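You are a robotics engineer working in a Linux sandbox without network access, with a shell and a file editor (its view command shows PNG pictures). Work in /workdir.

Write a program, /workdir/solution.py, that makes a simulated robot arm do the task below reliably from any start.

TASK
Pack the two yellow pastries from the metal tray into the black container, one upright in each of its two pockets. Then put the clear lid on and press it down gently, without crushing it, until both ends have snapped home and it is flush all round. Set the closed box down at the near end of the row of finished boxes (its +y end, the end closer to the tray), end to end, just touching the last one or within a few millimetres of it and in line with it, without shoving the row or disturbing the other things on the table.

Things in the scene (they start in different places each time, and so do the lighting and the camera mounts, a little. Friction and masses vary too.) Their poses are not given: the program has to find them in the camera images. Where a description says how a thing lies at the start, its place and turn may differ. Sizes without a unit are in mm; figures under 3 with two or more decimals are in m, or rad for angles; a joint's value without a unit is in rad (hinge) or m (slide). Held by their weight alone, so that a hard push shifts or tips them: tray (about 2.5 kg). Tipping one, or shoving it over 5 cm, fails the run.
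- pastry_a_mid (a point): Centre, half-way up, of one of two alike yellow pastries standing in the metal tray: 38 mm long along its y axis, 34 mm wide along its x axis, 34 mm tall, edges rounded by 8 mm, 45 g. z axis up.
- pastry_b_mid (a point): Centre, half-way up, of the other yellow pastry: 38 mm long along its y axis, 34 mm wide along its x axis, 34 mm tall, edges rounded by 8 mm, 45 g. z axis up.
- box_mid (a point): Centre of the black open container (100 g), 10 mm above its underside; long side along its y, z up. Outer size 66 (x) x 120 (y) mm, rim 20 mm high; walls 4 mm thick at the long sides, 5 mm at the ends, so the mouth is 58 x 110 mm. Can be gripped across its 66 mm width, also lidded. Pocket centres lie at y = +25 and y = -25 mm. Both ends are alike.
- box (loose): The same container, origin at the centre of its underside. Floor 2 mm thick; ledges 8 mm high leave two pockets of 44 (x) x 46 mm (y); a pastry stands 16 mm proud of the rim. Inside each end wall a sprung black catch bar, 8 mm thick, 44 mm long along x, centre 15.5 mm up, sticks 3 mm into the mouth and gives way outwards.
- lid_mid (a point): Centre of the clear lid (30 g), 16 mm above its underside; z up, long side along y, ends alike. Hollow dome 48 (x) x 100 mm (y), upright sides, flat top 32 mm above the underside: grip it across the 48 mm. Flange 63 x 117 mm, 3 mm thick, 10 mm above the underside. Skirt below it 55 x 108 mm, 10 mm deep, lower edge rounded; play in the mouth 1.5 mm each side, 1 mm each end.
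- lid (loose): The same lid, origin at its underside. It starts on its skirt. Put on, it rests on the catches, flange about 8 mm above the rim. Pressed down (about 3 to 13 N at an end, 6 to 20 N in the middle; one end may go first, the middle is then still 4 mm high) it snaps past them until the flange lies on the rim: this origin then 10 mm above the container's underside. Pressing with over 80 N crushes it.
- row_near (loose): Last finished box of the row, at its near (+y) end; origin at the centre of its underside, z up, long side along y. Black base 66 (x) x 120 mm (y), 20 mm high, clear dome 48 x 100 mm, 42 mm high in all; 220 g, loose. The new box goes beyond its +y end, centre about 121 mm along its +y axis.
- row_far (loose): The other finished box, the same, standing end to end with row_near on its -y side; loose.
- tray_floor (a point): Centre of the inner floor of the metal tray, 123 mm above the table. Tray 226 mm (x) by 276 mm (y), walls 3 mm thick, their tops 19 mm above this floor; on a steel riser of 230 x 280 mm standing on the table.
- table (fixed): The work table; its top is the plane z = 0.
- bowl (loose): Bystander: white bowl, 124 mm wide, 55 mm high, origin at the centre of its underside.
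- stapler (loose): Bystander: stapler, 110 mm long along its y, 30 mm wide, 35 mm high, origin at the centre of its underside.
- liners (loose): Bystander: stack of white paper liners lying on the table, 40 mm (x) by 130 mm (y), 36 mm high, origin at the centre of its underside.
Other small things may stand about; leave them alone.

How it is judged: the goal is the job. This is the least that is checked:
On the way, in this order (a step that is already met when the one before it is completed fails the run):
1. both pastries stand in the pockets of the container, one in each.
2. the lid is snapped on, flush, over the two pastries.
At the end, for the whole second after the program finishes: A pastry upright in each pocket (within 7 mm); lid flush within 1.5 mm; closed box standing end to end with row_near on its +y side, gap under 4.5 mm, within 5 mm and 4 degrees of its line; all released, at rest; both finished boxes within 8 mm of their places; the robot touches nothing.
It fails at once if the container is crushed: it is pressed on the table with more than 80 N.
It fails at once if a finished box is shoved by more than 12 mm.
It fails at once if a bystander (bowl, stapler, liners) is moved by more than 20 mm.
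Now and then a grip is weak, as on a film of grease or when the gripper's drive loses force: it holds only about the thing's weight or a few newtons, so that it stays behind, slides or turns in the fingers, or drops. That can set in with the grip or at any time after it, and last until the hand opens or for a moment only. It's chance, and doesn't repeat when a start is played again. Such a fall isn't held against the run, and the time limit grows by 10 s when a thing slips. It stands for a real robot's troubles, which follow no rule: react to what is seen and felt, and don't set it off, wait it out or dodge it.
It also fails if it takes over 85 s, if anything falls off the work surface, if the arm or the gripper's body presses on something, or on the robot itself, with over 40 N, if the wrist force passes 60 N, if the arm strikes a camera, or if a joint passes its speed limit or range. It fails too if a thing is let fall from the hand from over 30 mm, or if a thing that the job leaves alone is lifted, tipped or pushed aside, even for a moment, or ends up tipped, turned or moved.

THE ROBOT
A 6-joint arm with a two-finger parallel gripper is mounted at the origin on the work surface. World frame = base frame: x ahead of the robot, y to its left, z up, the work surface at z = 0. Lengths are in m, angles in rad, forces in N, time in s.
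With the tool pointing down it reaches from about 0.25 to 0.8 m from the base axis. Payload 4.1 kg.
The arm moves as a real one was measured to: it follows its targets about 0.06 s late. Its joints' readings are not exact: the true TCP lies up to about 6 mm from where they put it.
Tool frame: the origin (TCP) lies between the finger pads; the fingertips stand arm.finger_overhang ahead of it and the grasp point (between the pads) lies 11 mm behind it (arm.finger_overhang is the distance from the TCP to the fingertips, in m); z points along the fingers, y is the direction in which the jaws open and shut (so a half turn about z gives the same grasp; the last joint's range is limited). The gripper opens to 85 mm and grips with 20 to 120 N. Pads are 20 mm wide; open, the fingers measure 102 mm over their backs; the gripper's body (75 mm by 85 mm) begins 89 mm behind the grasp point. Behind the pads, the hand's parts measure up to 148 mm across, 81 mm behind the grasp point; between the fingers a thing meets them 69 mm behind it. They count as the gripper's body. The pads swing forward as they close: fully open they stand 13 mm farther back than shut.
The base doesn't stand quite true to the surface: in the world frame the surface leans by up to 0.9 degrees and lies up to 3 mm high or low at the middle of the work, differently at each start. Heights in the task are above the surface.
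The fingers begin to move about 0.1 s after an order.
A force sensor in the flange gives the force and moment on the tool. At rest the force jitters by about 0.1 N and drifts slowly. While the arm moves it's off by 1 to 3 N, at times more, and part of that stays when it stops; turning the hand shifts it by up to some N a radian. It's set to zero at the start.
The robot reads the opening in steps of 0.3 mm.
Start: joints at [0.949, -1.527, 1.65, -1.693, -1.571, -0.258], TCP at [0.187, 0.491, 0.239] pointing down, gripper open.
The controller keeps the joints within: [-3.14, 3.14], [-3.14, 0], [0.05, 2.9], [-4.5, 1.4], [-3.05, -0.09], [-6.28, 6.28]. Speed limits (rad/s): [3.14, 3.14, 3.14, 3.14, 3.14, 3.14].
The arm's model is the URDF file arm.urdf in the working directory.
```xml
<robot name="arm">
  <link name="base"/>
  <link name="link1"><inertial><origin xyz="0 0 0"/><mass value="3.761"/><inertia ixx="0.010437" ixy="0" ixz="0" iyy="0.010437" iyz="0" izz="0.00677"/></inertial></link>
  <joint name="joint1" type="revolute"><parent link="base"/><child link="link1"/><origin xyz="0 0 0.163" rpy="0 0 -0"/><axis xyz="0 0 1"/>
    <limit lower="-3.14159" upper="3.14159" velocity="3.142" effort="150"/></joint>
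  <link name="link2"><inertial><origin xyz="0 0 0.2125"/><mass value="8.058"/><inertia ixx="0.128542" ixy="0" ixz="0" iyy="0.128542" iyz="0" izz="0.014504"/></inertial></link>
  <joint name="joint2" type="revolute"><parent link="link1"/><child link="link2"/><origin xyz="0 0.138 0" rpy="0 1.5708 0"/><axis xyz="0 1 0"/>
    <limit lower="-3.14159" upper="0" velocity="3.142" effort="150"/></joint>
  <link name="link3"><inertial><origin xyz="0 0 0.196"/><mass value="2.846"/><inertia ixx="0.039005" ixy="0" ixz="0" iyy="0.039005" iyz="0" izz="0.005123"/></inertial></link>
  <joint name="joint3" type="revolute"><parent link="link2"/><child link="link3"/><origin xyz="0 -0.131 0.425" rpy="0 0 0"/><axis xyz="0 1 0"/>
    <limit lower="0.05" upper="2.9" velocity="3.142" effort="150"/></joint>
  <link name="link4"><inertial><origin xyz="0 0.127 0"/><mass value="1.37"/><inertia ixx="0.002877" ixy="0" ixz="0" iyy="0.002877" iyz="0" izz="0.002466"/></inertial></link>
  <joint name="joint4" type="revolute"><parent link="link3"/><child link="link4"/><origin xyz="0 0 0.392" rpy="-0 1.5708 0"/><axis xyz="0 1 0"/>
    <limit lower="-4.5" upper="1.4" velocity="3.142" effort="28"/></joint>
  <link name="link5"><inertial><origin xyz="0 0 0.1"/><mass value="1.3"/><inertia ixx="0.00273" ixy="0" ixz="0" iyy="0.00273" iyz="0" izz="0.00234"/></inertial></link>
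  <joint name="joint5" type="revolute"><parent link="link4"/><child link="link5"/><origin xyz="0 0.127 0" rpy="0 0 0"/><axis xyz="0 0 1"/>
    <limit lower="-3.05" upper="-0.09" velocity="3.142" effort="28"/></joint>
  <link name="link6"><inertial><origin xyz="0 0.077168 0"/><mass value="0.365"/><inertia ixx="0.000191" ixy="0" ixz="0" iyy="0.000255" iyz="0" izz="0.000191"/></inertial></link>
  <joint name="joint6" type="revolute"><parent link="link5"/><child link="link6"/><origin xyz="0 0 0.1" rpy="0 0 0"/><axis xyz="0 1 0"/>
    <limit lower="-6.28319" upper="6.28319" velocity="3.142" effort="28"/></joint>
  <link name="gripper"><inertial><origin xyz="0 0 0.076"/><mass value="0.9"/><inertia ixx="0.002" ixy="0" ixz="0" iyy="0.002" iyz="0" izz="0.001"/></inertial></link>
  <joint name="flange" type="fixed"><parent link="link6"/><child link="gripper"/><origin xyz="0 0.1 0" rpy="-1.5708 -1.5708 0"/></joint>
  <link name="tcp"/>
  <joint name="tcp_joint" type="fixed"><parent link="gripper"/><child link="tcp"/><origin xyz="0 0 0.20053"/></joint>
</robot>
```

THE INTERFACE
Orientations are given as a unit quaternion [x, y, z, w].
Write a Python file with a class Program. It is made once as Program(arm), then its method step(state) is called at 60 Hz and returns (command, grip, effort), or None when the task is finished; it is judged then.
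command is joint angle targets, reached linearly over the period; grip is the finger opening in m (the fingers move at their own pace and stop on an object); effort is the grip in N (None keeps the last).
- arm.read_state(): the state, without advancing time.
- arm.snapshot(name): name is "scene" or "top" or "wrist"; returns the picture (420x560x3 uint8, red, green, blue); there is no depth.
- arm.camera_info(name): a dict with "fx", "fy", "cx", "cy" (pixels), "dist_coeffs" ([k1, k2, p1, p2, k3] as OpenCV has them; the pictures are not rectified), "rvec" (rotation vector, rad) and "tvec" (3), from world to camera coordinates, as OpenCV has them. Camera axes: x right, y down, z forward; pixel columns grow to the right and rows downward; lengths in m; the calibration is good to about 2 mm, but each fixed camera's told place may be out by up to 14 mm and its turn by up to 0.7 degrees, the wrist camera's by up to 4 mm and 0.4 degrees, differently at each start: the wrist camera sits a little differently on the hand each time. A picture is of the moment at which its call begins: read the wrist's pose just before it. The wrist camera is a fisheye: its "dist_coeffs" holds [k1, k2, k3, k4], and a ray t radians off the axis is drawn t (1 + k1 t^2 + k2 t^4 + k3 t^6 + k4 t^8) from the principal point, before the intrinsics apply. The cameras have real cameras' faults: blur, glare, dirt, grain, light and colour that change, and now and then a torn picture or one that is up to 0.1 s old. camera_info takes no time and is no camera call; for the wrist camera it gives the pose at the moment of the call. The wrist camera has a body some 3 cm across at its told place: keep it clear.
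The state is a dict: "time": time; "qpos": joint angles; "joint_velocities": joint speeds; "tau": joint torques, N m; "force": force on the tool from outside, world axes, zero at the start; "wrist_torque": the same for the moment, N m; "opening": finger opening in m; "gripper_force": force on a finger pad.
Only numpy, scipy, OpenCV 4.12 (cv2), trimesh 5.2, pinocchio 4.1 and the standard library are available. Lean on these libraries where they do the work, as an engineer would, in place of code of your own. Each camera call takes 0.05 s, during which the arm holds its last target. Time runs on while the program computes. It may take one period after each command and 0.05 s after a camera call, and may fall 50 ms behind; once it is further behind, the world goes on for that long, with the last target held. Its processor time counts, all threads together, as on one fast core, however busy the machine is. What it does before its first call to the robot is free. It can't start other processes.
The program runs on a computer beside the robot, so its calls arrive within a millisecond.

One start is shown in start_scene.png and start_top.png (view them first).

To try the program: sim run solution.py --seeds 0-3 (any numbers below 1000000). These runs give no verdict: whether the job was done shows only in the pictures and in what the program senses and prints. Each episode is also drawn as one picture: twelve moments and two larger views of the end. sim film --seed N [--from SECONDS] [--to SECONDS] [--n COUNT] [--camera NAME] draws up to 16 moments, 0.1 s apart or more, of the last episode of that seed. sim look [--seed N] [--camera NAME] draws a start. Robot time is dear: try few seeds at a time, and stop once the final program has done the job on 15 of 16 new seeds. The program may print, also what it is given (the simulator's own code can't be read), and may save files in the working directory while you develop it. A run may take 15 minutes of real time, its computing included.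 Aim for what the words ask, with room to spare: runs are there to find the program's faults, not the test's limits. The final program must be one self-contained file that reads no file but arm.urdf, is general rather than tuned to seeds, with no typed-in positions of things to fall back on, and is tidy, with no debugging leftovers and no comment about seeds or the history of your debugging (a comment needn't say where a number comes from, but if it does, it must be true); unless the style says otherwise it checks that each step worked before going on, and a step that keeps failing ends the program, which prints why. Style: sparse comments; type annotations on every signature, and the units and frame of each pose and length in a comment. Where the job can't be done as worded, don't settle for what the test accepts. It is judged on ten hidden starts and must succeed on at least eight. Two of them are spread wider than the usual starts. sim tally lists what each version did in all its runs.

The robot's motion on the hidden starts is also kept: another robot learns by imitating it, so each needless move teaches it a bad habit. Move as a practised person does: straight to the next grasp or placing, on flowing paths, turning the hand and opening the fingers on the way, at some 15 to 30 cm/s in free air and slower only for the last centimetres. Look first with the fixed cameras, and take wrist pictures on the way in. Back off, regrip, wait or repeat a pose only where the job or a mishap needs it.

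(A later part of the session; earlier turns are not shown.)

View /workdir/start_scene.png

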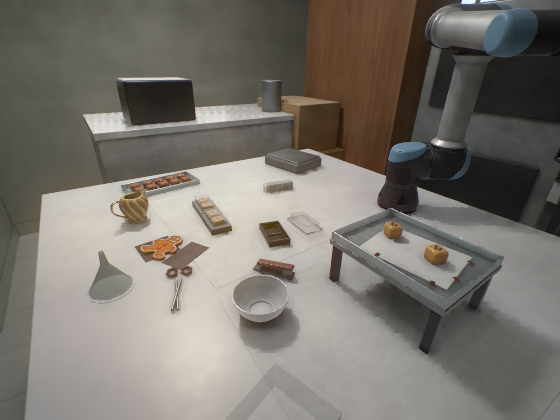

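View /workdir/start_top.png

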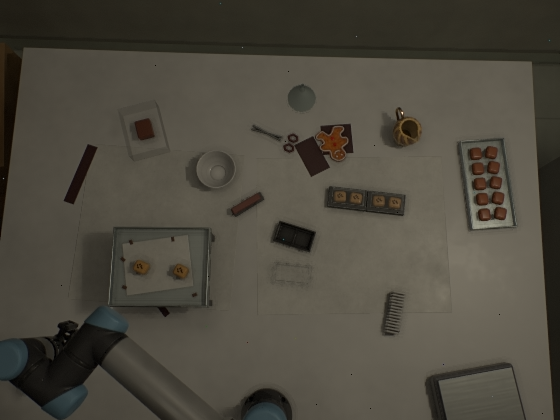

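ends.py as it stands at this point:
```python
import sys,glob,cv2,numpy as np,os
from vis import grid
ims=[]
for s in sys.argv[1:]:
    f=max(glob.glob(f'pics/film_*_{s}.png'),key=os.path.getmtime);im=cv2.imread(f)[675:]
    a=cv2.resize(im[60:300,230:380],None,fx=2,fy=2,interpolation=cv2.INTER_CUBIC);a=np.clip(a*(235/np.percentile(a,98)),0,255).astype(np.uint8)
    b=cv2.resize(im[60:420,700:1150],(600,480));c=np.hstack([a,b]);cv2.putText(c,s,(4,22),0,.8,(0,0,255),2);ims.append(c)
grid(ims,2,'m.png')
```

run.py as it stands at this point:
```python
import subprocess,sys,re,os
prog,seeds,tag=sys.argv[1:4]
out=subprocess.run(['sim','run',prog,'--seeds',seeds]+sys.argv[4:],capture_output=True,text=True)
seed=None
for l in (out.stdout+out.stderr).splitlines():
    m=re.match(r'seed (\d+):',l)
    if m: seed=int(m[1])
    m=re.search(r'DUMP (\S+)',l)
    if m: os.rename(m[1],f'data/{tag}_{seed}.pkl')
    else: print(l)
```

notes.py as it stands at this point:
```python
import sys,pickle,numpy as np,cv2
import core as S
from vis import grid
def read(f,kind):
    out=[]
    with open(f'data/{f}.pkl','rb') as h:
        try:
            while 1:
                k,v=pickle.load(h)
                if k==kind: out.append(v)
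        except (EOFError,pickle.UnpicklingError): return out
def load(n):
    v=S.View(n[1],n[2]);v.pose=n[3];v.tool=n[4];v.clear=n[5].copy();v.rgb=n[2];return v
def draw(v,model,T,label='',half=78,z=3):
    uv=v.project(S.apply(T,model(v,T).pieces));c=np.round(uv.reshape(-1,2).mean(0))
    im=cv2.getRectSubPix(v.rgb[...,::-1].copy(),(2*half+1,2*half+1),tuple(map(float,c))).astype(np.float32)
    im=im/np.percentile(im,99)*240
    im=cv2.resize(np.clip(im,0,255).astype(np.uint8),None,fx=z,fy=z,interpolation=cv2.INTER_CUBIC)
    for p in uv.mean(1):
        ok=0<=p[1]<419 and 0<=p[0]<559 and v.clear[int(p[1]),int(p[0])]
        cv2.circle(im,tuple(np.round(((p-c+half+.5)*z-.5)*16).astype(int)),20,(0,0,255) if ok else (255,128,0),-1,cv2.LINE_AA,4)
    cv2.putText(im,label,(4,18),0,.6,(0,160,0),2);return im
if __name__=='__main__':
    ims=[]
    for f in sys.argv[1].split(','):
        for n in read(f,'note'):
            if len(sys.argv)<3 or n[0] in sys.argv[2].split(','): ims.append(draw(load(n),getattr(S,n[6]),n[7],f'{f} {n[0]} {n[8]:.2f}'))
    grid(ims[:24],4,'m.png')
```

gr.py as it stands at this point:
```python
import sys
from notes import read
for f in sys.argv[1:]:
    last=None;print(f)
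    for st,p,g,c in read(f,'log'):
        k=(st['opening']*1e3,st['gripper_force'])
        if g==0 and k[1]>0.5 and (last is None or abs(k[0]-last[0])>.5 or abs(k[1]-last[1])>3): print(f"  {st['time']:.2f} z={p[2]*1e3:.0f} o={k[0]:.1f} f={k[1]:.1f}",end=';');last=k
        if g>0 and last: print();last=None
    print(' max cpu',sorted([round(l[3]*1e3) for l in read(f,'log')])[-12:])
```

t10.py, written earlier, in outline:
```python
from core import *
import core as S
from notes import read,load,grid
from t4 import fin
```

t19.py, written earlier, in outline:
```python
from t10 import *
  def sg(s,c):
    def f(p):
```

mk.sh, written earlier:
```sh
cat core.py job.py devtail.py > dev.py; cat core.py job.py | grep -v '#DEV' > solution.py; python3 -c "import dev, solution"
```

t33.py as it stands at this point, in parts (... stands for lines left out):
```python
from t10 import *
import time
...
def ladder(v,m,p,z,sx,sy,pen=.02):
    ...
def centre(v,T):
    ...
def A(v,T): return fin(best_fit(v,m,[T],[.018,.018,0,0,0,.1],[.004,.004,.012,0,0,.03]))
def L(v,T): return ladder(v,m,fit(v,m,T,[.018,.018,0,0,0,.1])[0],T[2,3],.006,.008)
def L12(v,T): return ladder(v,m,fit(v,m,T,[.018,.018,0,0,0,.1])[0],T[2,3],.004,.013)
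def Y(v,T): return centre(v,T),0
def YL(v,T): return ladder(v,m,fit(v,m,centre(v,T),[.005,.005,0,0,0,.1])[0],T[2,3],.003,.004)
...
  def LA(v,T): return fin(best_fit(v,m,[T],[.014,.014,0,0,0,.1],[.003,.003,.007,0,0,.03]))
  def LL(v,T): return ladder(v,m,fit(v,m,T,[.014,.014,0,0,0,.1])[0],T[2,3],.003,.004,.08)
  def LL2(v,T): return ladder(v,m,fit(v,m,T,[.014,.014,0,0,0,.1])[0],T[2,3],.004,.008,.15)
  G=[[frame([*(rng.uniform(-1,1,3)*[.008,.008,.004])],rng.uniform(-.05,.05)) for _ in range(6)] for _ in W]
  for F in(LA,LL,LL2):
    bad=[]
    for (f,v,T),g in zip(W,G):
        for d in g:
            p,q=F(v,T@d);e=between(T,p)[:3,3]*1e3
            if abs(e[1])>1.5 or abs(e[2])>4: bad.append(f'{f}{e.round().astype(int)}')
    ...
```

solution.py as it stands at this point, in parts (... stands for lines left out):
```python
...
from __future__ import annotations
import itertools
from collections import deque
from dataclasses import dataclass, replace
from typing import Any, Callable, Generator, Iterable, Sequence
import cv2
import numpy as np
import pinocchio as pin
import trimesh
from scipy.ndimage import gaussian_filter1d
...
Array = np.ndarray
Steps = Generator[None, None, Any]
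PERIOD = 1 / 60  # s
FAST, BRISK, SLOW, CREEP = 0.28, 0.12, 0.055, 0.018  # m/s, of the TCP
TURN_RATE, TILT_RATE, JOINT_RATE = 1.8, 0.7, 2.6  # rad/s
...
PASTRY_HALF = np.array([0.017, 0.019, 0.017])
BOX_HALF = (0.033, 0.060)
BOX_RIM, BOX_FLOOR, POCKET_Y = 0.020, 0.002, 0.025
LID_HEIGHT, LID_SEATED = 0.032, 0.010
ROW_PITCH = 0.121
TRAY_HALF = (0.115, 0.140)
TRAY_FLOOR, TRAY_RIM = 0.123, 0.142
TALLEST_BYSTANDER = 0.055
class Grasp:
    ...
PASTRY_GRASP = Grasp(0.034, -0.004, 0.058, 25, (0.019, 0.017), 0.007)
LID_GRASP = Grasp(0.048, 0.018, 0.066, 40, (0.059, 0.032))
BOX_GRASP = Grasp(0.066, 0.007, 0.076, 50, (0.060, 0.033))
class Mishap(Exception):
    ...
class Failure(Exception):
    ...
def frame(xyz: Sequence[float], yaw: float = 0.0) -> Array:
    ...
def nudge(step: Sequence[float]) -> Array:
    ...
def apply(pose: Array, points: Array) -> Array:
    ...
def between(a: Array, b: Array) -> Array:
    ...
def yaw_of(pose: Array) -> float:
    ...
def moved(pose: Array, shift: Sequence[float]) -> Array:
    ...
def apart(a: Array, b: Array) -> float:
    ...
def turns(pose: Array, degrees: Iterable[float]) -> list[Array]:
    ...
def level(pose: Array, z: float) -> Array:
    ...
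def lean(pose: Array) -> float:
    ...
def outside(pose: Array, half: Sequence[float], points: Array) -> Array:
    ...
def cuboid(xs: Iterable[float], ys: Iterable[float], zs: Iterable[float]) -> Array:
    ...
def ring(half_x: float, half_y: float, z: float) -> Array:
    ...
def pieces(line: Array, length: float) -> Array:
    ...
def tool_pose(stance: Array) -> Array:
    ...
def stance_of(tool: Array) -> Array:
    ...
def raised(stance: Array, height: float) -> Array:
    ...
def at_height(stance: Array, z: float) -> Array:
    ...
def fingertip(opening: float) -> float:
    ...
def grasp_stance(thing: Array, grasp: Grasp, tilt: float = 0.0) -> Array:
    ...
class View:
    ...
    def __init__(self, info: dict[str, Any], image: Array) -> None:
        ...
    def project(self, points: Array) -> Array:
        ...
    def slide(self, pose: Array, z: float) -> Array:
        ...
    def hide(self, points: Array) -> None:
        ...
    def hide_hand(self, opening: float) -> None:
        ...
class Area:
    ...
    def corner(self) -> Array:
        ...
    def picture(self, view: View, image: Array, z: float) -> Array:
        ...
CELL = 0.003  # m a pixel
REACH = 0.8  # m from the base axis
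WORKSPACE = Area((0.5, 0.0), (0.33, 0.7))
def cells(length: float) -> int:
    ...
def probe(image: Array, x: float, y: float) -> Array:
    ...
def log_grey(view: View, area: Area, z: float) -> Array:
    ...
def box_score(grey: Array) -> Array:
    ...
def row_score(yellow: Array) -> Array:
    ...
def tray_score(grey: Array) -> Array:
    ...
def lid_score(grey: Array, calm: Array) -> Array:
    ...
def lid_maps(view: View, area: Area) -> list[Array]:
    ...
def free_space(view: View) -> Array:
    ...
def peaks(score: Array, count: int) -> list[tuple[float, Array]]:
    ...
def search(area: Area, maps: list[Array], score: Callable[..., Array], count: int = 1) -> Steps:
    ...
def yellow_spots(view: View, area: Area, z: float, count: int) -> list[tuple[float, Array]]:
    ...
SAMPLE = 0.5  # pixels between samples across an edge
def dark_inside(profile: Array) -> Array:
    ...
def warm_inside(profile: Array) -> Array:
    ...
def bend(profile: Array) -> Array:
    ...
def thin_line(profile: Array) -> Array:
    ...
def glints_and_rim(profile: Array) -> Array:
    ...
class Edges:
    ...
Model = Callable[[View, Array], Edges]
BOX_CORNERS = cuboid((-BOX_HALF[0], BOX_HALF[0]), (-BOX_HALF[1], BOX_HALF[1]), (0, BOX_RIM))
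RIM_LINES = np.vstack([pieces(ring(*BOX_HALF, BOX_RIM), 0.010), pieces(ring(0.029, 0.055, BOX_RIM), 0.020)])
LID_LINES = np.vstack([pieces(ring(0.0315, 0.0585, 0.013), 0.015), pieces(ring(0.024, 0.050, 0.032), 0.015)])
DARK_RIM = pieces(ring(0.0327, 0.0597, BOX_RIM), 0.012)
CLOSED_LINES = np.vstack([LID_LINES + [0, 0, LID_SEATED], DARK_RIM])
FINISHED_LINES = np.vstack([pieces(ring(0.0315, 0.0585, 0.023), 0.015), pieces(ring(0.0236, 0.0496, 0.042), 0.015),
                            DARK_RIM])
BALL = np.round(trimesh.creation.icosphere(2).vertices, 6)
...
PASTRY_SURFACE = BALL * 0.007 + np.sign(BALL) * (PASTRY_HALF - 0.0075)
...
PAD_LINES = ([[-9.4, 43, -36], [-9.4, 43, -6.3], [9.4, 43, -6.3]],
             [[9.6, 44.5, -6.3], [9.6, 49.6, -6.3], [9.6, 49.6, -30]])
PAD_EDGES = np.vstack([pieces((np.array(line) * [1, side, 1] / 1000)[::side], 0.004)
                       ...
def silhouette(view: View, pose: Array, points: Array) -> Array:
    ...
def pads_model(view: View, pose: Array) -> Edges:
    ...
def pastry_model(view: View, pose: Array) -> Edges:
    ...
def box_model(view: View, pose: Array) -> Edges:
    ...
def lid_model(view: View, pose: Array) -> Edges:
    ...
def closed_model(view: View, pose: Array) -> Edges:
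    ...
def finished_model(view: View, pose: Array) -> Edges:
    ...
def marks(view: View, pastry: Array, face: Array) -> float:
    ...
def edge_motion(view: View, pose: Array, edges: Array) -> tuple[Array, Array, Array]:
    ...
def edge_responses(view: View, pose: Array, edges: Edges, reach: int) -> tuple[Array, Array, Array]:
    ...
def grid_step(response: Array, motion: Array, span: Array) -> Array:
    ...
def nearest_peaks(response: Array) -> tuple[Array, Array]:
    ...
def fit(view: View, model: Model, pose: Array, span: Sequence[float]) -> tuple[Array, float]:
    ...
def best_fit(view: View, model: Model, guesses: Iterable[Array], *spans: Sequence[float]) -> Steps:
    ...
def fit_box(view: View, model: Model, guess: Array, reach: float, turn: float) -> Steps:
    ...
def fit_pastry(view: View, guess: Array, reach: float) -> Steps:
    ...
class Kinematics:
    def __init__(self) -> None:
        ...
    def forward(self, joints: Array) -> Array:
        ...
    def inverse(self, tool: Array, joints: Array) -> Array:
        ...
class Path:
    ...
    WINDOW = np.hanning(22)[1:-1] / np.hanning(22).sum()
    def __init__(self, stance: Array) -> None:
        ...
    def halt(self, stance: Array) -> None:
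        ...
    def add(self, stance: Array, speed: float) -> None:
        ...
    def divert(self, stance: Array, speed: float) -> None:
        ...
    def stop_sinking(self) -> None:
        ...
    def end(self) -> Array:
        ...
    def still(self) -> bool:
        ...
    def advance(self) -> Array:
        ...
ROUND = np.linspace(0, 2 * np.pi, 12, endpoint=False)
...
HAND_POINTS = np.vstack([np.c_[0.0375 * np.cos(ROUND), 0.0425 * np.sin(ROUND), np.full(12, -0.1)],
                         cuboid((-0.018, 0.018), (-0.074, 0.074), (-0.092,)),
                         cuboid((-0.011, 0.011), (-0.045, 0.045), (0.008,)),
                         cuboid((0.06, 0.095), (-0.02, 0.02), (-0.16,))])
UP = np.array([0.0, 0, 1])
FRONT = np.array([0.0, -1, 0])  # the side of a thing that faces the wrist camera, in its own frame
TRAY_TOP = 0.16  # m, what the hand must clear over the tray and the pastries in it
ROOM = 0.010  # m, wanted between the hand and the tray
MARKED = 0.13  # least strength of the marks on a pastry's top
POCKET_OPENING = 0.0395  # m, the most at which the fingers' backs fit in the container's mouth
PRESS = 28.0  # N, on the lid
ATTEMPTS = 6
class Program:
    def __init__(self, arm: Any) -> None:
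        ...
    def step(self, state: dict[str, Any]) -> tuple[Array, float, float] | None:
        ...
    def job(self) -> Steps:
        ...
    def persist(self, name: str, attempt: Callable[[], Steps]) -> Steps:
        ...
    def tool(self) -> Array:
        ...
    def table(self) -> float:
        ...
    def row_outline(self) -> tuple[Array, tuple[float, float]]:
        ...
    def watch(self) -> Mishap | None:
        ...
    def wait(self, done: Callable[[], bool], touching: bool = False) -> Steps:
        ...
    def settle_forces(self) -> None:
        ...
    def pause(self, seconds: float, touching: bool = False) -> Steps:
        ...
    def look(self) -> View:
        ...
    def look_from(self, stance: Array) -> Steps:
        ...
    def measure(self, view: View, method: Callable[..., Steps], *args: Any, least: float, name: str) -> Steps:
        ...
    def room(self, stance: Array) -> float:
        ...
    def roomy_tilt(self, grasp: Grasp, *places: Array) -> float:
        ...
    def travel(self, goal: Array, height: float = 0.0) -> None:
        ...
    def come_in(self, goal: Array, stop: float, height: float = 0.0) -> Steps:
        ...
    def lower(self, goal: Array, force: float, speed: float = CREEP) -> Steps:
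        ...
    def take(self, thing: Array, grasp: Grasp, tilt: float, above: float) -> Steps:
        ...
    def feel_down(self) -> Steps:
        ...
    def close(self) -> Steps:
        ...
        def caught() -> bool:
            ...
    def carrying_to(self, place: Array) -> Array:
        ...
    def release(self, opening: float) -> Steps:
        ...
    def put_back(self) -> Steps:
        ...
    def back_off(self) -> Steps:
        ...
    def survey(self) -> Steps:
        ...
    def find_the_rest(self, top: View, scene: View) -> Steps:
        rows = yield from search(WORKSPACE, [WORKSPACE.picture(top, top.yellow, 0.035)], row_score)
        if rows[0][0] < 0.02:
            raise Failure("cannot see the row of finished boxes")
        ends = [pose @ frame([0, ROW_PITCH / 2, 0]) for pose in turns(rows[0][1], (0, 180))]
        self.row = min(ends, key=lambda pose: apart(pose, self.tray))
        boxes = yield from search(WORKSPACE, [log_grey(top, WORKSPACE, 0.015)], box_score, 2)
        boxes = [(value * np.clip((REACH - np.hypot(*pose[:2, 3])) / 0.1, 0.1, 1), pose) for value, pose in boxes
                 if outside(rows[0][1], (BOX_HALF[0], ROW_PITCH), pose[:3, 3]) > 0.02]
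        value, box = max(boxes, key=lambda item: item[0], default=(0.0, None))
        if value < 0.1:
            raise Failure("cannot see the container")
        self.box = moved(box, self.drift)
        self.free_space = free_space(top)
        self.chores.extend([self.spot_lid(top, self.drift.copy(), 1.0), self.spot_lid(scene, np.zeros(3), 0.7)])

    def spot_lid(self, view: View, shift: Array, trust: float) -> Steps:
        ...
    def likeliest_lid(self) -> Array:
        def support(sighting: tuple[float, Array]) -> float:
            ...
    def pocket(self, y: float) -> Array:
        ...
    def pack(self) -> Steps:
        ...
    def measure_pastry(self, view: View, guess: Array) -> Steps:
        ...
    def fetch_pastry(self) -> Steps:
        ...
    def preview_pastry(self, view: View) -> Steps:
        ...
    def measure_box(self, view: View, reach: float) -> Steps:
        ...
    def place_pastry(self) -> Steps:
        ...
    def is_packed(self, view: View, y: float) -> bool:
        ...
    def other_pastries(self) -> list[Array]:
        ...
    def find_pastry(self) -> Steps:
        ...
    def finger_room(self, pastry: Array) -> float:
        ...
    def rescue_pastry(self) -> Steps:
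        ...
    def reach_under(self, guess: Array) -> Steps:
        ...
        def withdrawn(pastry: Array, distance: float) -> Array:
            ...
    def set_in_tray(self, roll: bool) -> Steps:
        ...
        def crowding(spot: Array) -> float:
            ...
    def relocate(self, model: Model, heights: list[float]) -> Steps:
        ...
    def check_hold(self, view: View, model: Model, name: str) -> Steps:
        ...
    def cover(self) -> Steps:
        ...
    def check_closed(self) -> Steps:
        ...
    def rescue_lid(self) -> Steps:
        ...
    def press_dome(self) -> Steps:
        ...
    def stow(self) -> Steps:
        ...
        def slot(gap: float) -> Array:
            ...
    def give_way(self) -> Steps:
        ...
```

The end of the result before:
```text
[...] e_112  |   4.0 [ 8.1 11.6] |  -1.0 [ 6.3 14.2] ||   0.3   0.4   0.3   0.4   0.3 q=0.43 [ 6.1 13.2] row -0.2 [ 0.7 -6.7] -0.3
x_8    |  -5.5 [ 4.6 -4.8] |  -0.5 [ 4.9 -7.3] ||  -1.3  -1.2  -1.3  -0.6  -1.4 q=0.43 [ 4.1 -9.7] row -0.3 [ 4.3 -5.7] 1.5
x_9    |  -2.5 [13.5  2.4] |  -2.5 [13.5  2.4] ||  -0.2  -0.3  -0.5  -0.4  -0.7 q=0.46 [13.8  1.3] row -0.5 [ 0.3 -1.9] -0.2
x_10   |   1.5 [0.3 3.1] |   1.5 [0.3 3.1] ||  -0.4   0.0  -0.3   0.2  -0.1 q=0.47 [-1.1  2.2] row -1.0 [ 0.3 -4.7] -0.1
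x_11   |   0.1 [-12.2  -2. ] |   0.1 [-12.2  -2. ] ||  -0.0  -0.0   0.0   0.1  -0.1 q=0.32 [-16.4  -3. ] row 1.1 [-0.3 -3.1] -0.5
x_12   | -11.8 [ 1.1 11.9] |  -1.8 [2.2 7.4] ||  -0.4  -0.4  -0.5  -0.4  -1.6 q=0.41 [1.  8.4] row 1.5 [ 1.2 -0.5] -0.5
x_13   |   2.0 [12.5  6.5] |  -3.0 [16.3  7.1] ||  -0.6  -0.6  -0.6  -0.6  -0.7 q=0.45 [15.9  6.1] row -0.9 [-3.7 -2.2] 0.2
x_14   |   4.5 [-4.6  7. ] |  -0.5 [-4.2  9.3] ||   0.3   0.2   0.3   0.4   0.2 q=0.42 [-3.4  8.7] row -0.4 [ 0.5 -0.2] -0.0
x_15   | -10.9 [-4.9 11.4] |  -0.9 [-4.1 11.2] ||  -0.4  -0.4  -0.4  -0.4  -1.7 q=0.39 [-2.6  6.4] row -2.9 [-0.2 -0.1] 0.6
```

```bash
cd /workdir && python3 - <<'EOF'
j=open('job.py').read()
a='''        self.box = moved(box, self.drift)
'''
assert j.count(a)==1
j=j.replace(a,'''        fitted, quality = yield from best_fit(top, box_model, turns(box, (0, 14, -14)), [0.009, 0.009, 0, 0, 0, 0.13])
        self.box = moved(level(fitted, 0) if quality > 0.25 else box, self.drift)
''')
open('job.py','w').write(j)
EOF
sh mk.sh; awk 'length>120' solution.py; diff v_200.py solution.py; md5sum solution.py; sim run solution.py --seeds 214 | grep -v drawn; sim run solution.py --seeds 300-304 | grep -v drawn; python3 ends.py 214 300 301 302 303 304
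```

View /workdir/m.png

```text
985c985,986
<         self.box = moved(box, self.drift)
---
>         fitted, quality = yield from best_fit(top, box_model, turns(box, (0, 14, -14)), [0.009, 0.009, 0, 0, 0, 0.13])
>         self.box = moved(level(fitted, 0) if quality > 0.25 else box, self.drift)
b4568808aac9d896ed9ef1934c08e7c8  solution.py
seed 214: ran (27.6 s)
  peaks (forces smoothed over 0.04 s; joint_speed as a share of its limit): {'wrist_N': 36.49, 'joint_speed': 0.46}
1 run
seed 300: ran (25.07 s)
  peaks (forces smoothed over 0.04 s; joint_speed as a share of its limit): {'wrist_N': 42.85, 'joint_speed': 0.5}
seed 301: ran (36.63 s)
  peaks (forces smoothed over 0.04 s; joint_speed as a share of its limit): {'wrist_N': 40.33, 'joint_speed': 0.5}
  printed:
    While adding the box to the row: the box came down on something.
    While adding the box to the row: the box came down on something.
seed 302: ran (25.2 s)
  peaks (forces smoothed over 0.04 s; joint_speed as a share of its limit): {'wrist_N': 34.97, 'joint_speed': 0.56}
seed 303: ran (25.55 s)
  peaks (forces smoothed over 0.04 s; joint_speed as a share of its limit): {'wrist_N': 36.83, 'joint_speed': 0.54}
seed 304: ran (26.05 s)
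  peaks (forces smoothed over 0.04 s; joint_speed as a share of its limit): {'wrist_N': 33.26, 'joint_speed': 0.51}
5 run
```

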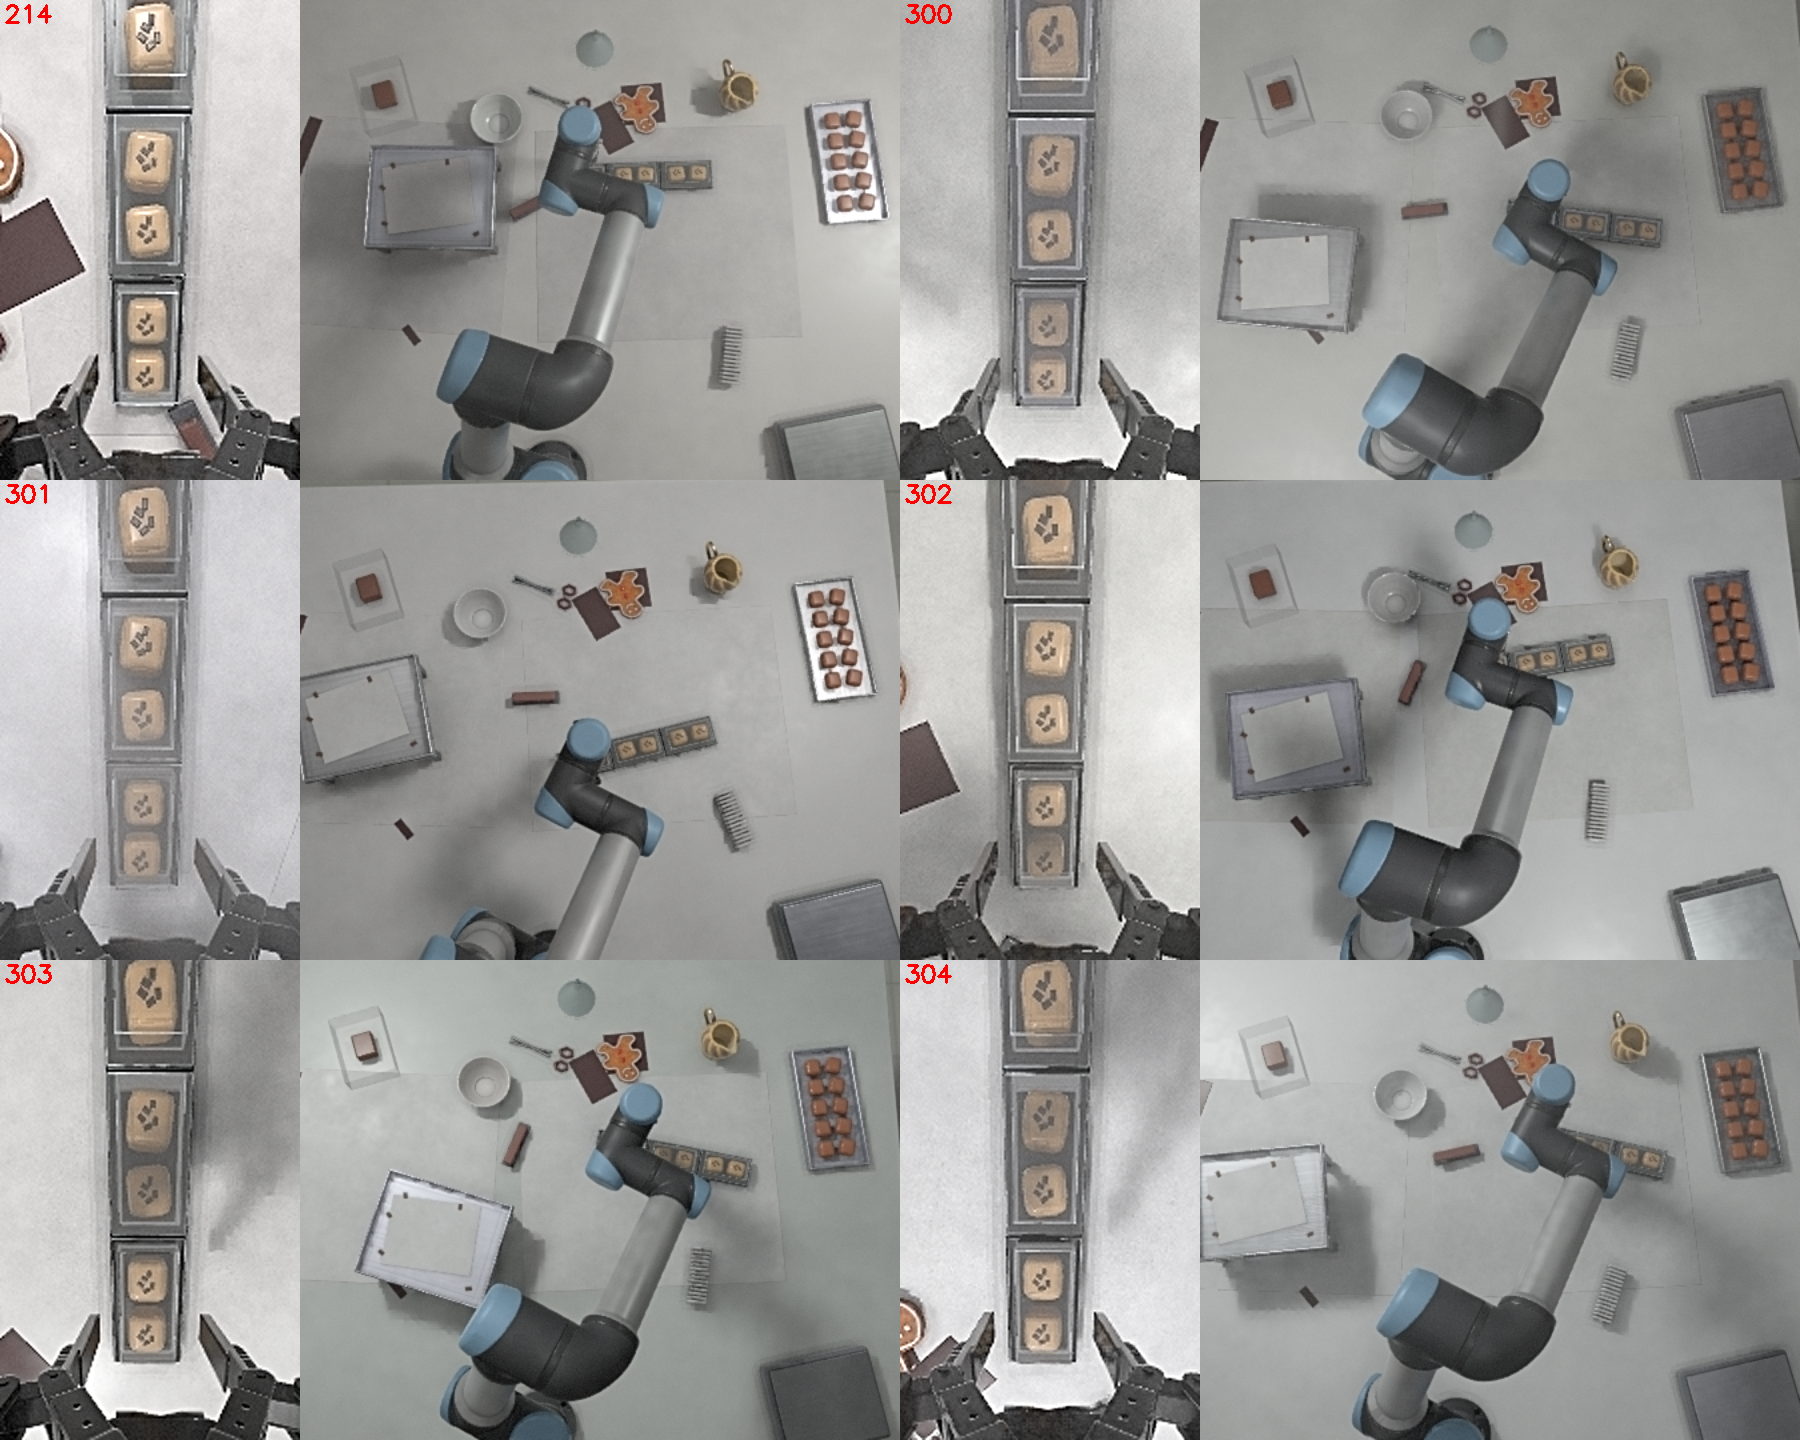

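```bash
cd /workdir && python3 run.py dev.py 301 e | grep -v -e 'lid?' -e spots -e rows -e boxes -e other -e take; python3 notes.py e_301 "the container,the lid,hold,slid,the row,the box,flat"; python3 gr.py e_301
```

View /workdir/m.png

```text
seed 301: ran (36.63 s)
  peaks (forces smoothed over 0.04 s; joint_speed as a share of its limit): {'wrist_N': 40.33, 'joint_speed': 0.5}
  printed:
    0.00 pads [186.1 488.8 237.9] 69.0 q=0.66 [-2.  -0.   1.3] [ 0.  -0.   0.2]
    2.32 the pastry [492.1 441.7 134.8] 13.2 q=0.57 [ 8.6 -4.3 -5.2] [ 0.   0.  13.2]
    3.23 grip 32.5 25.9
    5.32 held [510.4  60.5  78.8] 11.0 q=0.17 [ 0.  -0.  -2.3] [0. 0. 0.]
    5.47 the container [501.9  80.5  -5.5] 10.8 q=0.64 [-4.6 -3.8 -2.9] [ 0.  -0.  -0.2]
    6.52 lower 0.0 8.9
    7.32 the container [501.7  80.6  -6.2] 10.8 q=0.52 [-0.1  0.2 -0.8] [ 0. -0. -0.]
    7.32 packed 0.58 [506.9  56.1  12.8] 11.6 q=0.42 [ 0.5 -0.1  0. ] [0.  0.  0.8]
    9.10 the pastry [571.9 353.9 131.1] -15.1 q=0.64 [ 0.8  0.6 -3.8] [ 0.  -0.  -0.3]
    9.98 grip 32.5 25.7
    11.70 held [497.  105.1  78.5] 10.8 q=0.33 [0. 0. 1.] [-0.  0. -0.]
    11.85 the container [501.9  80.2  -6. ] 10.7 q=0.70 [ 0.1 -0.5 -0.2] [ 0.  -0.  -0.1]
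    12.97 lower 0.0 7.1
    13.78 the container [501.8  80.1  -5.6] 10.7 q=0.58 [-0.1 -0.   0.5] [0. 0. 0.]
    13.78 packed 0.57 [498.8 102.2  13.4] 9.2 q=0.23 [ 1.1 -2.7  0. ] [ 0.  -0.  -1.5]
    15.65 the lid [ 362.6 -254.6   -5. ] -27.6 q=0.37 [ 8.4 -9.3  0.8] [0.  0.  7.4]
    16.55 grip 45.7 39.7
    18.57 hold [501.6  80.4  42.9] 11.1 q=0.36 [-0.2  0.2 -0.9] [0.  0.  0.3]
    18.67 slid [502.5  75.5  43.2] 11.1 q=0.43 [-0.2 -4.8 -0.6] [0.  0.  0.4]
    19.03 lower 7.5 30.1
    19.38 the lid [500.7  83.5  -3.3] 12.8 q=0.31 [-0.5  3.5  1.5] [0.8 0.  2.1]
    20.22 grip 62.9 49.7
    21.53 hold [432.8 -69.1  51.8] 14.6 q=0.27 [ 0.1  0.2 -1.8] [-0.   0.  -0.3]
    21.63 slid [433.3 -68.6  49.7] 16.1 q=0.36 [ 0.7  0.6 -3.9] [-0.   0.   1.1]
    21.73 the row [ 469.8 -198.2   -4.4] 13.0 q=0.57 [ 2.2 -0.1  1.4] [ 0. -0. -2.]
    22.52 lower 0.9 24.2
    While adding the box to the row: the box came down on something.
    23.38 hold [439.5 -66.8  54.2] 13.6 q=0.36 [0.1 0.7 0.3] [ 0.  -0.   0.5]
    23.58 the row [ 469.6 -198.2   -9. ] 13.0 q=0.59 [-0.2  0.  -3.2] [0. 0. 0.]
    24.28 lower 0.0 28.5
    27.83 lower 0.5 6.8
    While adding the box to the row: the box came down on something.
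    29.47 flat [502.7  79.8  -1.5] 11.4 q=0.48
    31.57 lower None 0.4
    31.80 grip 62.4 50.6
    33.10 hold [440.4 -67.5  53. ] 13.2 q=0.43 [ 1.1 -0.1 -0.3] [-0.  -0.   0.2]
    33.30 the row [ 469.7 -198.4   -5. ] 13.1 q=0.63 [-0.  -0.2  0.8] [0.  0.  0.1]
    34.28 lower 0.0 14.4
    35.32 the row [ 469.9 -198.3   -4.3] 12.9 q=0.53 [0.2 0.  0.7] [ 0.  -0.  -0.2]
    35.33 the box [442.4 -80.1   2. ] 12.8 q=0.46 [-0.4  1.4  6.4] [ 0.  -0.  -0.1]
seed 301 drawn, picture: /workdir/pics/film_94_301.png
1 run
e_301
  3.20 z=138 o=32.5 f=26.0;
  9.95 z=134 o=32.5 f=26.4;
  16.50 z=18 o=47.6 f=6.0;  16.52 z=18 o=45.7 f=38.6;  18.83 z=49 o=45.5 f=42.1;
  20.15 z=3 o=67.5 f=1.7;  20.17 z=3 o=65.4 f=17.7;  20.18 z=3 o=63.5 f=45.5;  20.20 z=3 o=62.9 f=49.3;  20.33 z=7 o=62.7 f=54.2;
  31.73 z=7 o=67.5 f=1.9;  31.75 z=7 o=65.1 f=11.3;  31.77 z=7 o=63.2 f=41.8;  31.78 z=7 o=62.4 f=50.6;  31.92 z=11 o=62.1 f=54.6;
 max cpu [17, 18, 18, 18, 18, 19, 20, 21, 23, 23, 24, 74]
```

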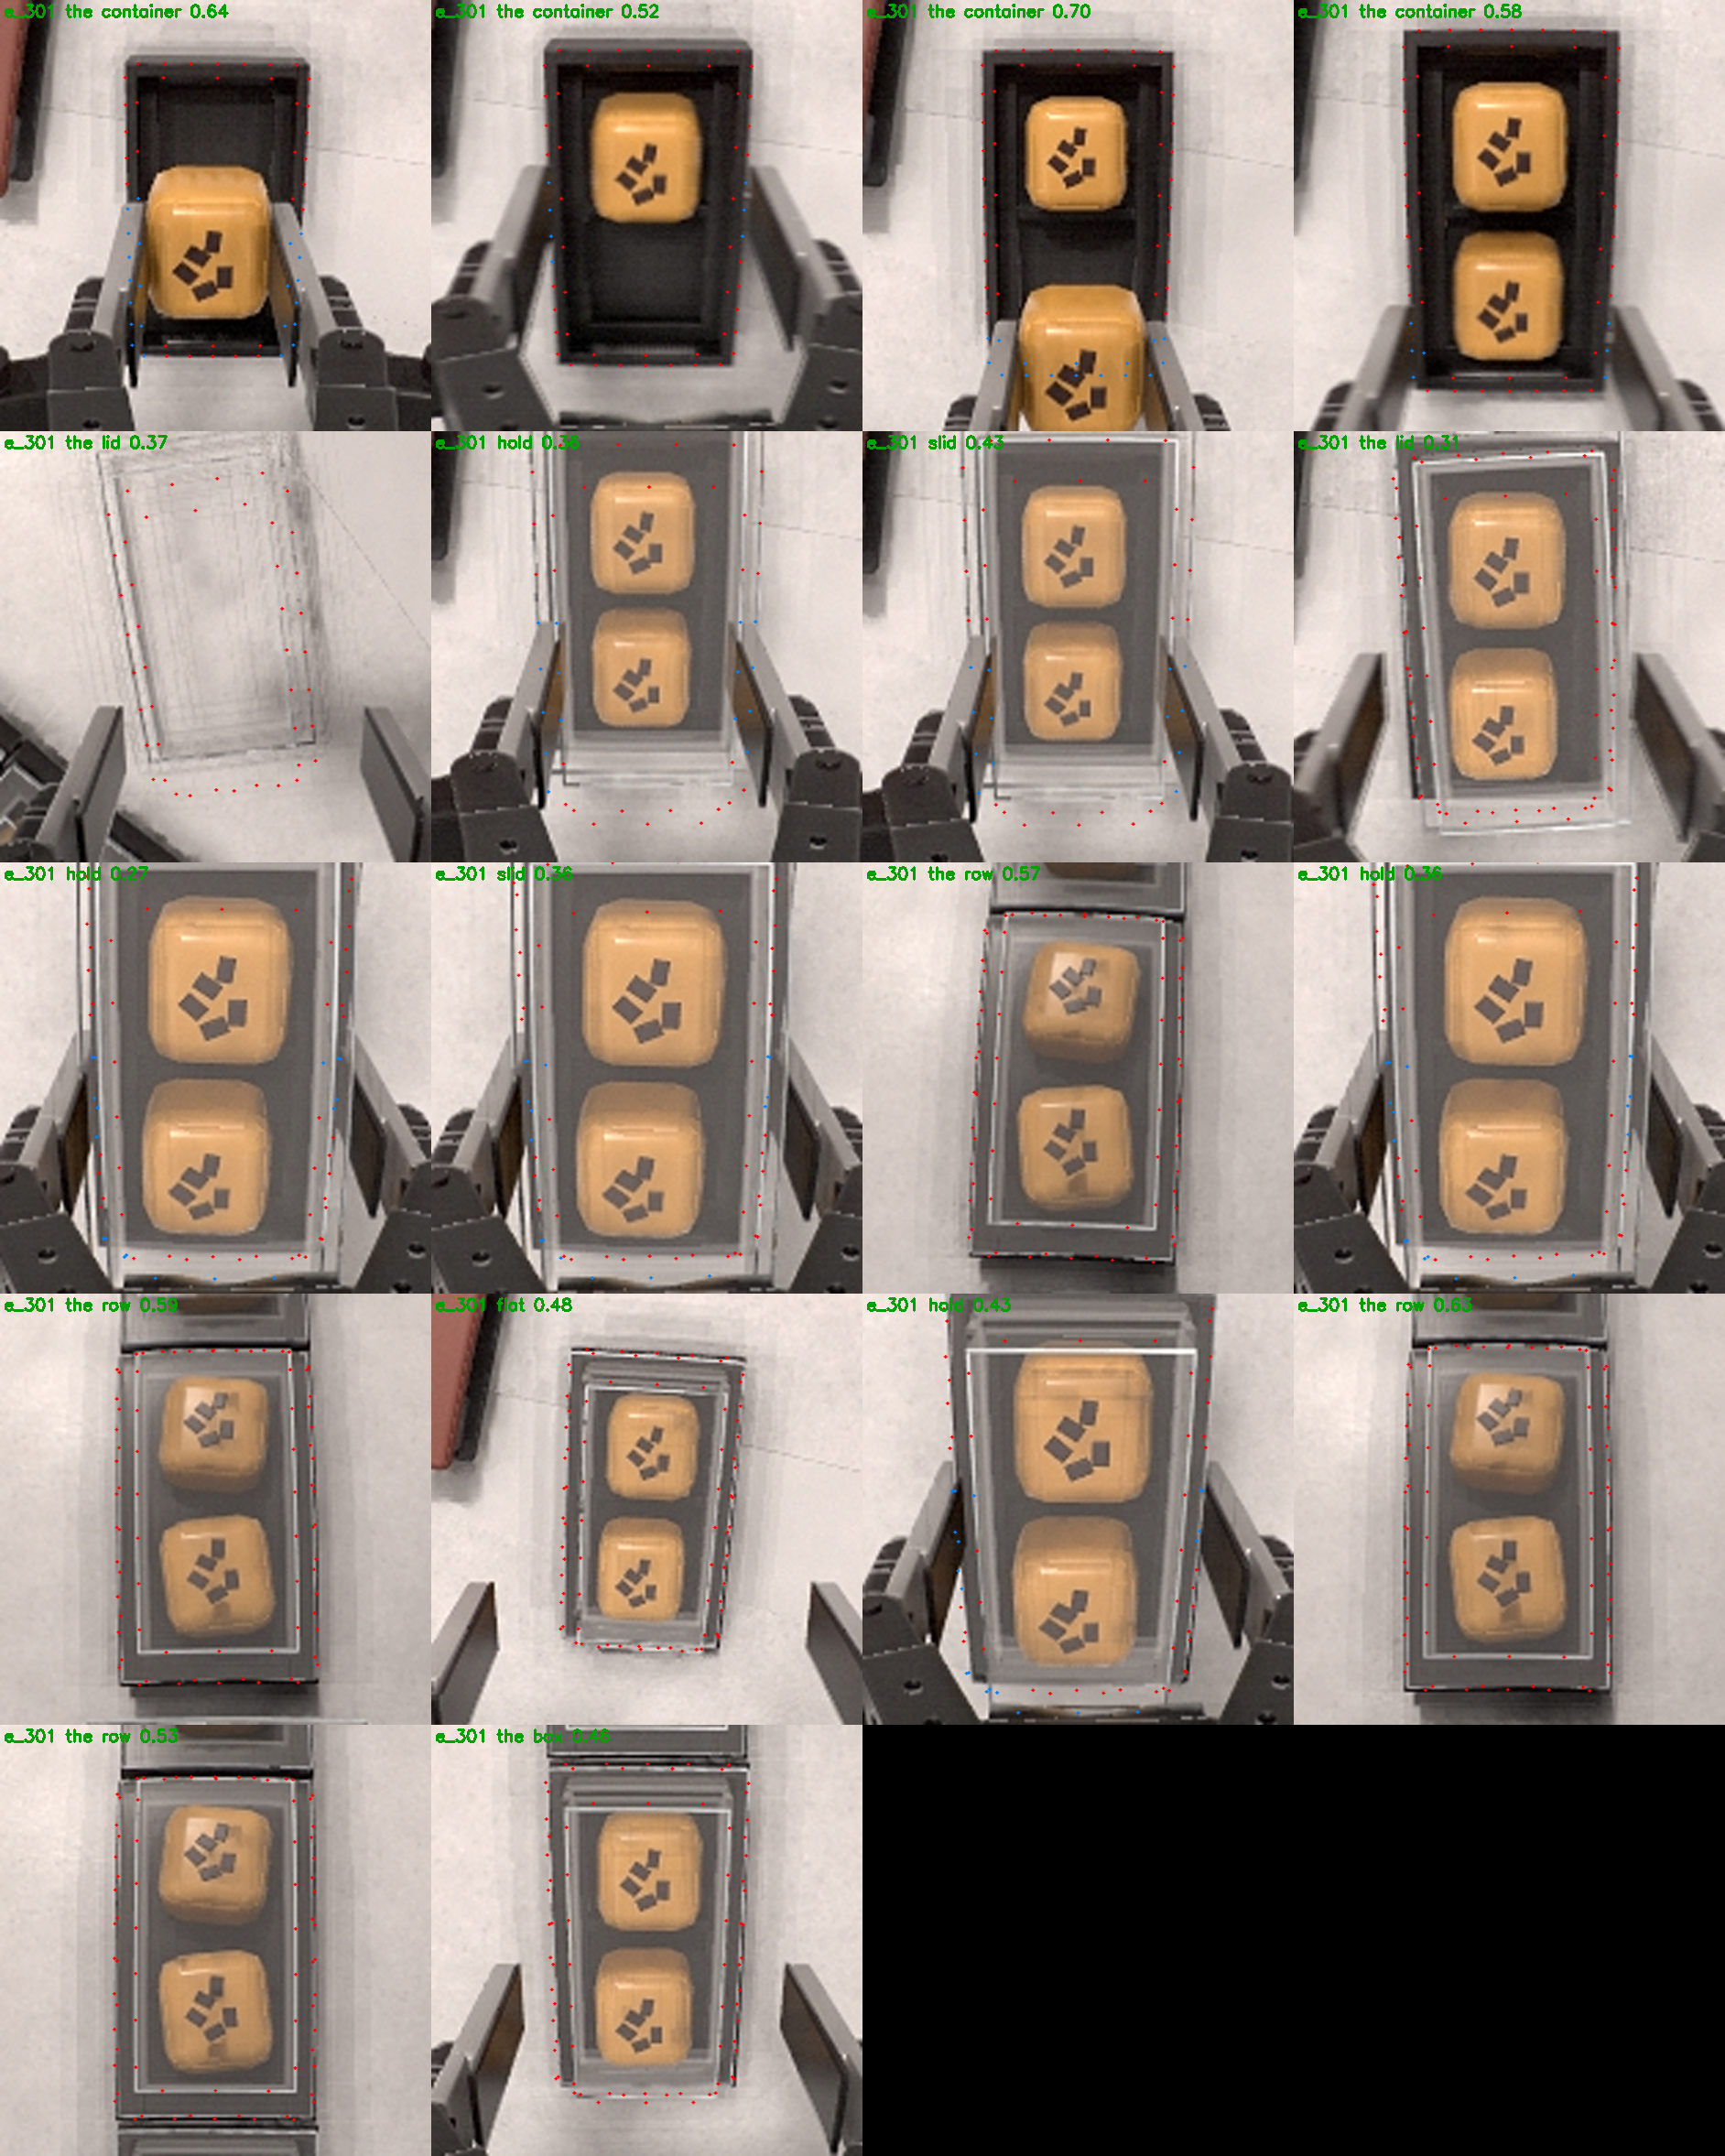

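```bash
cd /workdir && cat > t36.py <<'EOF'
from t10 import *
import t19,time
W=[(f,v,T) for f,v,T in t19.V if f!='x_11']
for f in('d_102','d_103','e_109','e_112','x_9','x_10','x_11','x_12','x_13','x_14','x_15','e_301'):
    n=[n for n in read(f,'note') if n[0]=='the lid' and n[6]=='lid_model'][0];v=load(n);T=n[7]
    if f=='e_301':
        T,q=fin(best_fit(v,lid_model,[T@frame([0,-y,0]) for y in(.01,.015,.02)],[.004,.004,0,0,0,.06],[.002,.002,.004,0,0,.02]));print(between(n[7],T)[:3,3]*1e3,q,between(n[9],T)[:3,3]*1e3)
    W.append((f,v,T))
d=np.abs(LID_LINES[:,0]-LID_LINES[:,1]);E=LID_LINES[d[:,0]>d[:,1]]
m2=lambda v,T:Edges(np.vstack([LID_LINES,E]),v.grey,thin_line)
last=[.003,.003,.007,0,0,.03]
def A(v,T): return fin(best_fit(v,lid_model,[T],[.014,.014,0,0,0,.1],last))
def Mg(m):
    def M(v,T):
        p,_=fit(v,m,T,[.024,.012,0,0,0,.22]);p,_=fin(best_fit(v,m,[p@frame([0,y-between(T,p)[1,3],0]) for y in(-.02,0,.02)],[.003,.011,0,0,0,.03]));return fit(v,lid_model,p,last)
    return M
def Sr(v,T):
    a=Area(tuple(T[:2,3]),(.11,.11));r=fin(search(a,lid_maps(v,a),lid_score));return level(r[0][1],T[2,3]),0
def S_(v,T): return fin(best_fit(v,lid_model,[Sr(v,T)[0]],[.008,.008,0,0,0,.1],last))
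rng=np.random.default_rng(0);G=[[frame([*(rng.uniform(-1,1,3)*[.02,.026,.003])],rng.uniform(-.18,.18)) for _ in range(6)] for _ in W]
for k,F in dict(A=A,M=Mg(lid_model),M2=Mg(m2),Sr=Sr,S=S_).items():
    bad=[];R=[];Q=[];t=time.process_time()
    for (f,v,T),g in zip(W,G):
        for d in g:
            p,q=F(v,T@d);e=between(T,p)[:3,3]*1e3;R.append(e);Q.append(q)
            if abs(e[1])>4 or abs(e[0])>4: bad.append(f'{f}{e.round().astype(int)}')
    R=np.abs(R);print(k,'gross',len(bad),'y>1.5',(R[:,1]>1.5).sum(),'z>4',(R[:,2]>4).sum(),len(R),f'minq {min(Q):.2f} {(time.process_time()-t)/len(R)*1e3:.0f}ms',list({b.split('[')[0]:b for b in bad}.values())[:9])
# in-hand
for f in [f'd_{i}' for i in (0,1,2,3,4,5,6,7,102,103)]+['e_109','e_112','e_301','x_8','x_11','x_12','x_13','x_14','x_15']:
    L=read(f,'log');n=[n for n in read(f,'note') if n[0]=='hold' and n[6]=='lid_model'][-1];v=reload(n,L);o=f
    for dy in(0,.012,-.018):
        X=n[9]@frame([0,dy,0]);span=[.002,.002,.003,0,0,.015];p,q=fit(v,lid_model,X,span)
        p2,q2=fin(best_fit(v,lid_model,[X@frame([0,0,z]) for z in(-.005,-.01)]+[X@frame([0,y,0]) for y in np.arange(-.02,.021,.004) if abs(y)>1e-6],span))
        o+=f' | {q:.2f} {q2:.2f} {between(n[9],p2 if q2>q+.06 else p)[1:3,3]*1e3}'
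    print(o)
EOF
python3 t36.py
```

```text
[  0.2 -15.2   0.1] 0.5878406004472212 [ 10.6 -24.4   0.9]
A gross 51 y>1.5 59 z>4 14 132 minq 0.17 29ms ['d_0[-4 -8  3]', 'd_1[ 0  8 -4]', 'd_2[-1 -9  2]', 'd_3[-1 11  1]', 'd_4[ 2 -8  4]', 'd_6[ -1 -13   1]', 'd_7[-4  0  2]', 'x_8[ 1  7 -6]', 'd_102[ 0 -5  0]']
M gross 17 y>1.5 26 z>4 8 132 minq 0.28 56ms ['d_2[ 0 11  1]', 'd_4[  0 -13   0]', 'd_5[ 1 -4  3]', 'd_6[  0 -15  -2]', 'd_102[ 0  9 -2]', 'e_109[ 0 16 -4]', 'e_112[-4  0  0]', 'x_10[  3 -14   4]', 'x_11[0 4 0]']
M2 gross 15 y>1.5 26 z>4 7 132 minq 0.24 73ms ['d_4[ 2 -7 10]', 'd_5[ 1 -4  3]', 'd_6[  0 -15  -2]', 'd_102[  0 -12   0]', 'e_112[-4  0  0]', 'x_10[  0 -13  -1]', 'x_11[  0 -10  -1]', 'x_13[ 0  4 -3]', 'x_14[  0 -13  -2]']
Sr gross 77 y>1.5 109 z>4 0 132 minq 0.00 24ms ['d_0[ 0 -9  1]', 'd_2[ 0 -7  1]', 'd_4[0 6 2]', 'd_5[-1  4  3]', 'd_6[-2  6 -2]', 'd_7[-7 -2  3]', 'x_8[4 6 0]', 'd_102[2 7 2]', 'd_103[-2  6 -1]']
S gross 10 y>1.5 16 z>4 3 132 minq 0.22 72ms ['d_6[  0 -10  -2]', 'd_7[ 1  4 -1]', 'e_112[-5 -1  3]', 'x_13[ 0 -8 -2]']
d_0 | 0.50 0.59 [ 0.1 -4.9] | 0.29 0.55 [-5.  -1.3] | 0.42 0.56 [ 0.1 -4.4]
d_1 | 0.63 0.63 [-0.1 -0.3] | 0.48 0.63 [-0.1 -0.3] | 0.38 0.61 [ 0.  -0.8]
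d_2 | 0.62 0.60 [0.2 1.1] | 0.36 0.62 [0.2 1.1] | 0.38 0.63 [-4.4 -0.2]
d_3 | 0.72 0.63 [-0.2 -0.4] | 0.43 0.72 [-0.2 -0.4] | 0.42 0.81 [-0.1 -0.5]
d_4 | 0.75 0.78 [ 0.3 -0.8] | 0.45 0.78 [ 0.4 -0.8] | 0.38 0.75 [ 0.4 -0.8]
d_5 | 0.69 0.72 [ 0.1 -0.2] | 0.31 0.69 [ 0.1 -0.2] | 0.47 0.75 [ 0.2 -0.4]
d_6 | 0.66 0.61 [-0.8 -1.2] | 0.43 0.66 [-0.8 -1.2] | 0.33 0.69 [-0.8 -1.2]
d_7 | 0.65 0.63 [ 0.4 -0.2] | 0.38 0.65 [ 0.4 -0.2] | 0.32 0.67 [ 0.4 -0. ]
d_102 | 0.65 0.68 [ 0.8 -0.4] | 0.51 0.65 [ 0.8 -0.4] | 0.43 0.70 [ 0.8 -0.4]
d_103 | 0.73 0.56 [0.1 0.8] | 0.46 0.73 [0.1 0.8] | 0.35 0.71 [-0.1  1.5]
e_109 | 0.65 0.64 [ 0.3 -0.4] | 0.49 0.65 [ 0.3 -0.4] | 0.30 0.68 [ 0.3 -0.5]
e_112 | 0.74 0.71 [ 0.2 -0.6] | 0.50 0.74 [ 0.2 -0.6] | 0.45 0.74 [ 0.2 -0.6]
e_301 | 0.36 0.53 [-18.4  -0.8] | 0.35 0.43 [-4.8 -0.6] | 0.51 0.51 [-15.5  -0.5]
x_8 | 0.72 0.71 [ 1.1 -3.9] | 0.42 0.72 [ 1.1 -3.9] | 0.38 0.74 [ 1.1 -3.9]
x_11 | 0.72 0.66 [ 0.  -0.5] | 0.44 0.72 [ 0.  -0.5] | 0.41 0.74 [ 0.3 -0.8]
x_12 | 0.63 0.60 [-0.  -1.7] | 0.48 0.63 [-0.  -1.7] | 0.43 0.63 [-0.1 -1.6]
x_13 | 0.76 0.79 [0.2 0. ] | 0.45 0.79 [ 0.5 -0.2] | 0.41 0.76 [0.2 0.1]
x_14 | 0.74 0.59 [ 0.4 -1.4] | 0.47 0.74 [ 0.4 -1.4] | 0.34 0.74 [ 0.4 -1.4]
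x_15 | 0.69 0.68 [-1.   0.1] | 0.45 0.69 [-1.   0.1] | 0.44 0.65 [-1.  0.]
```

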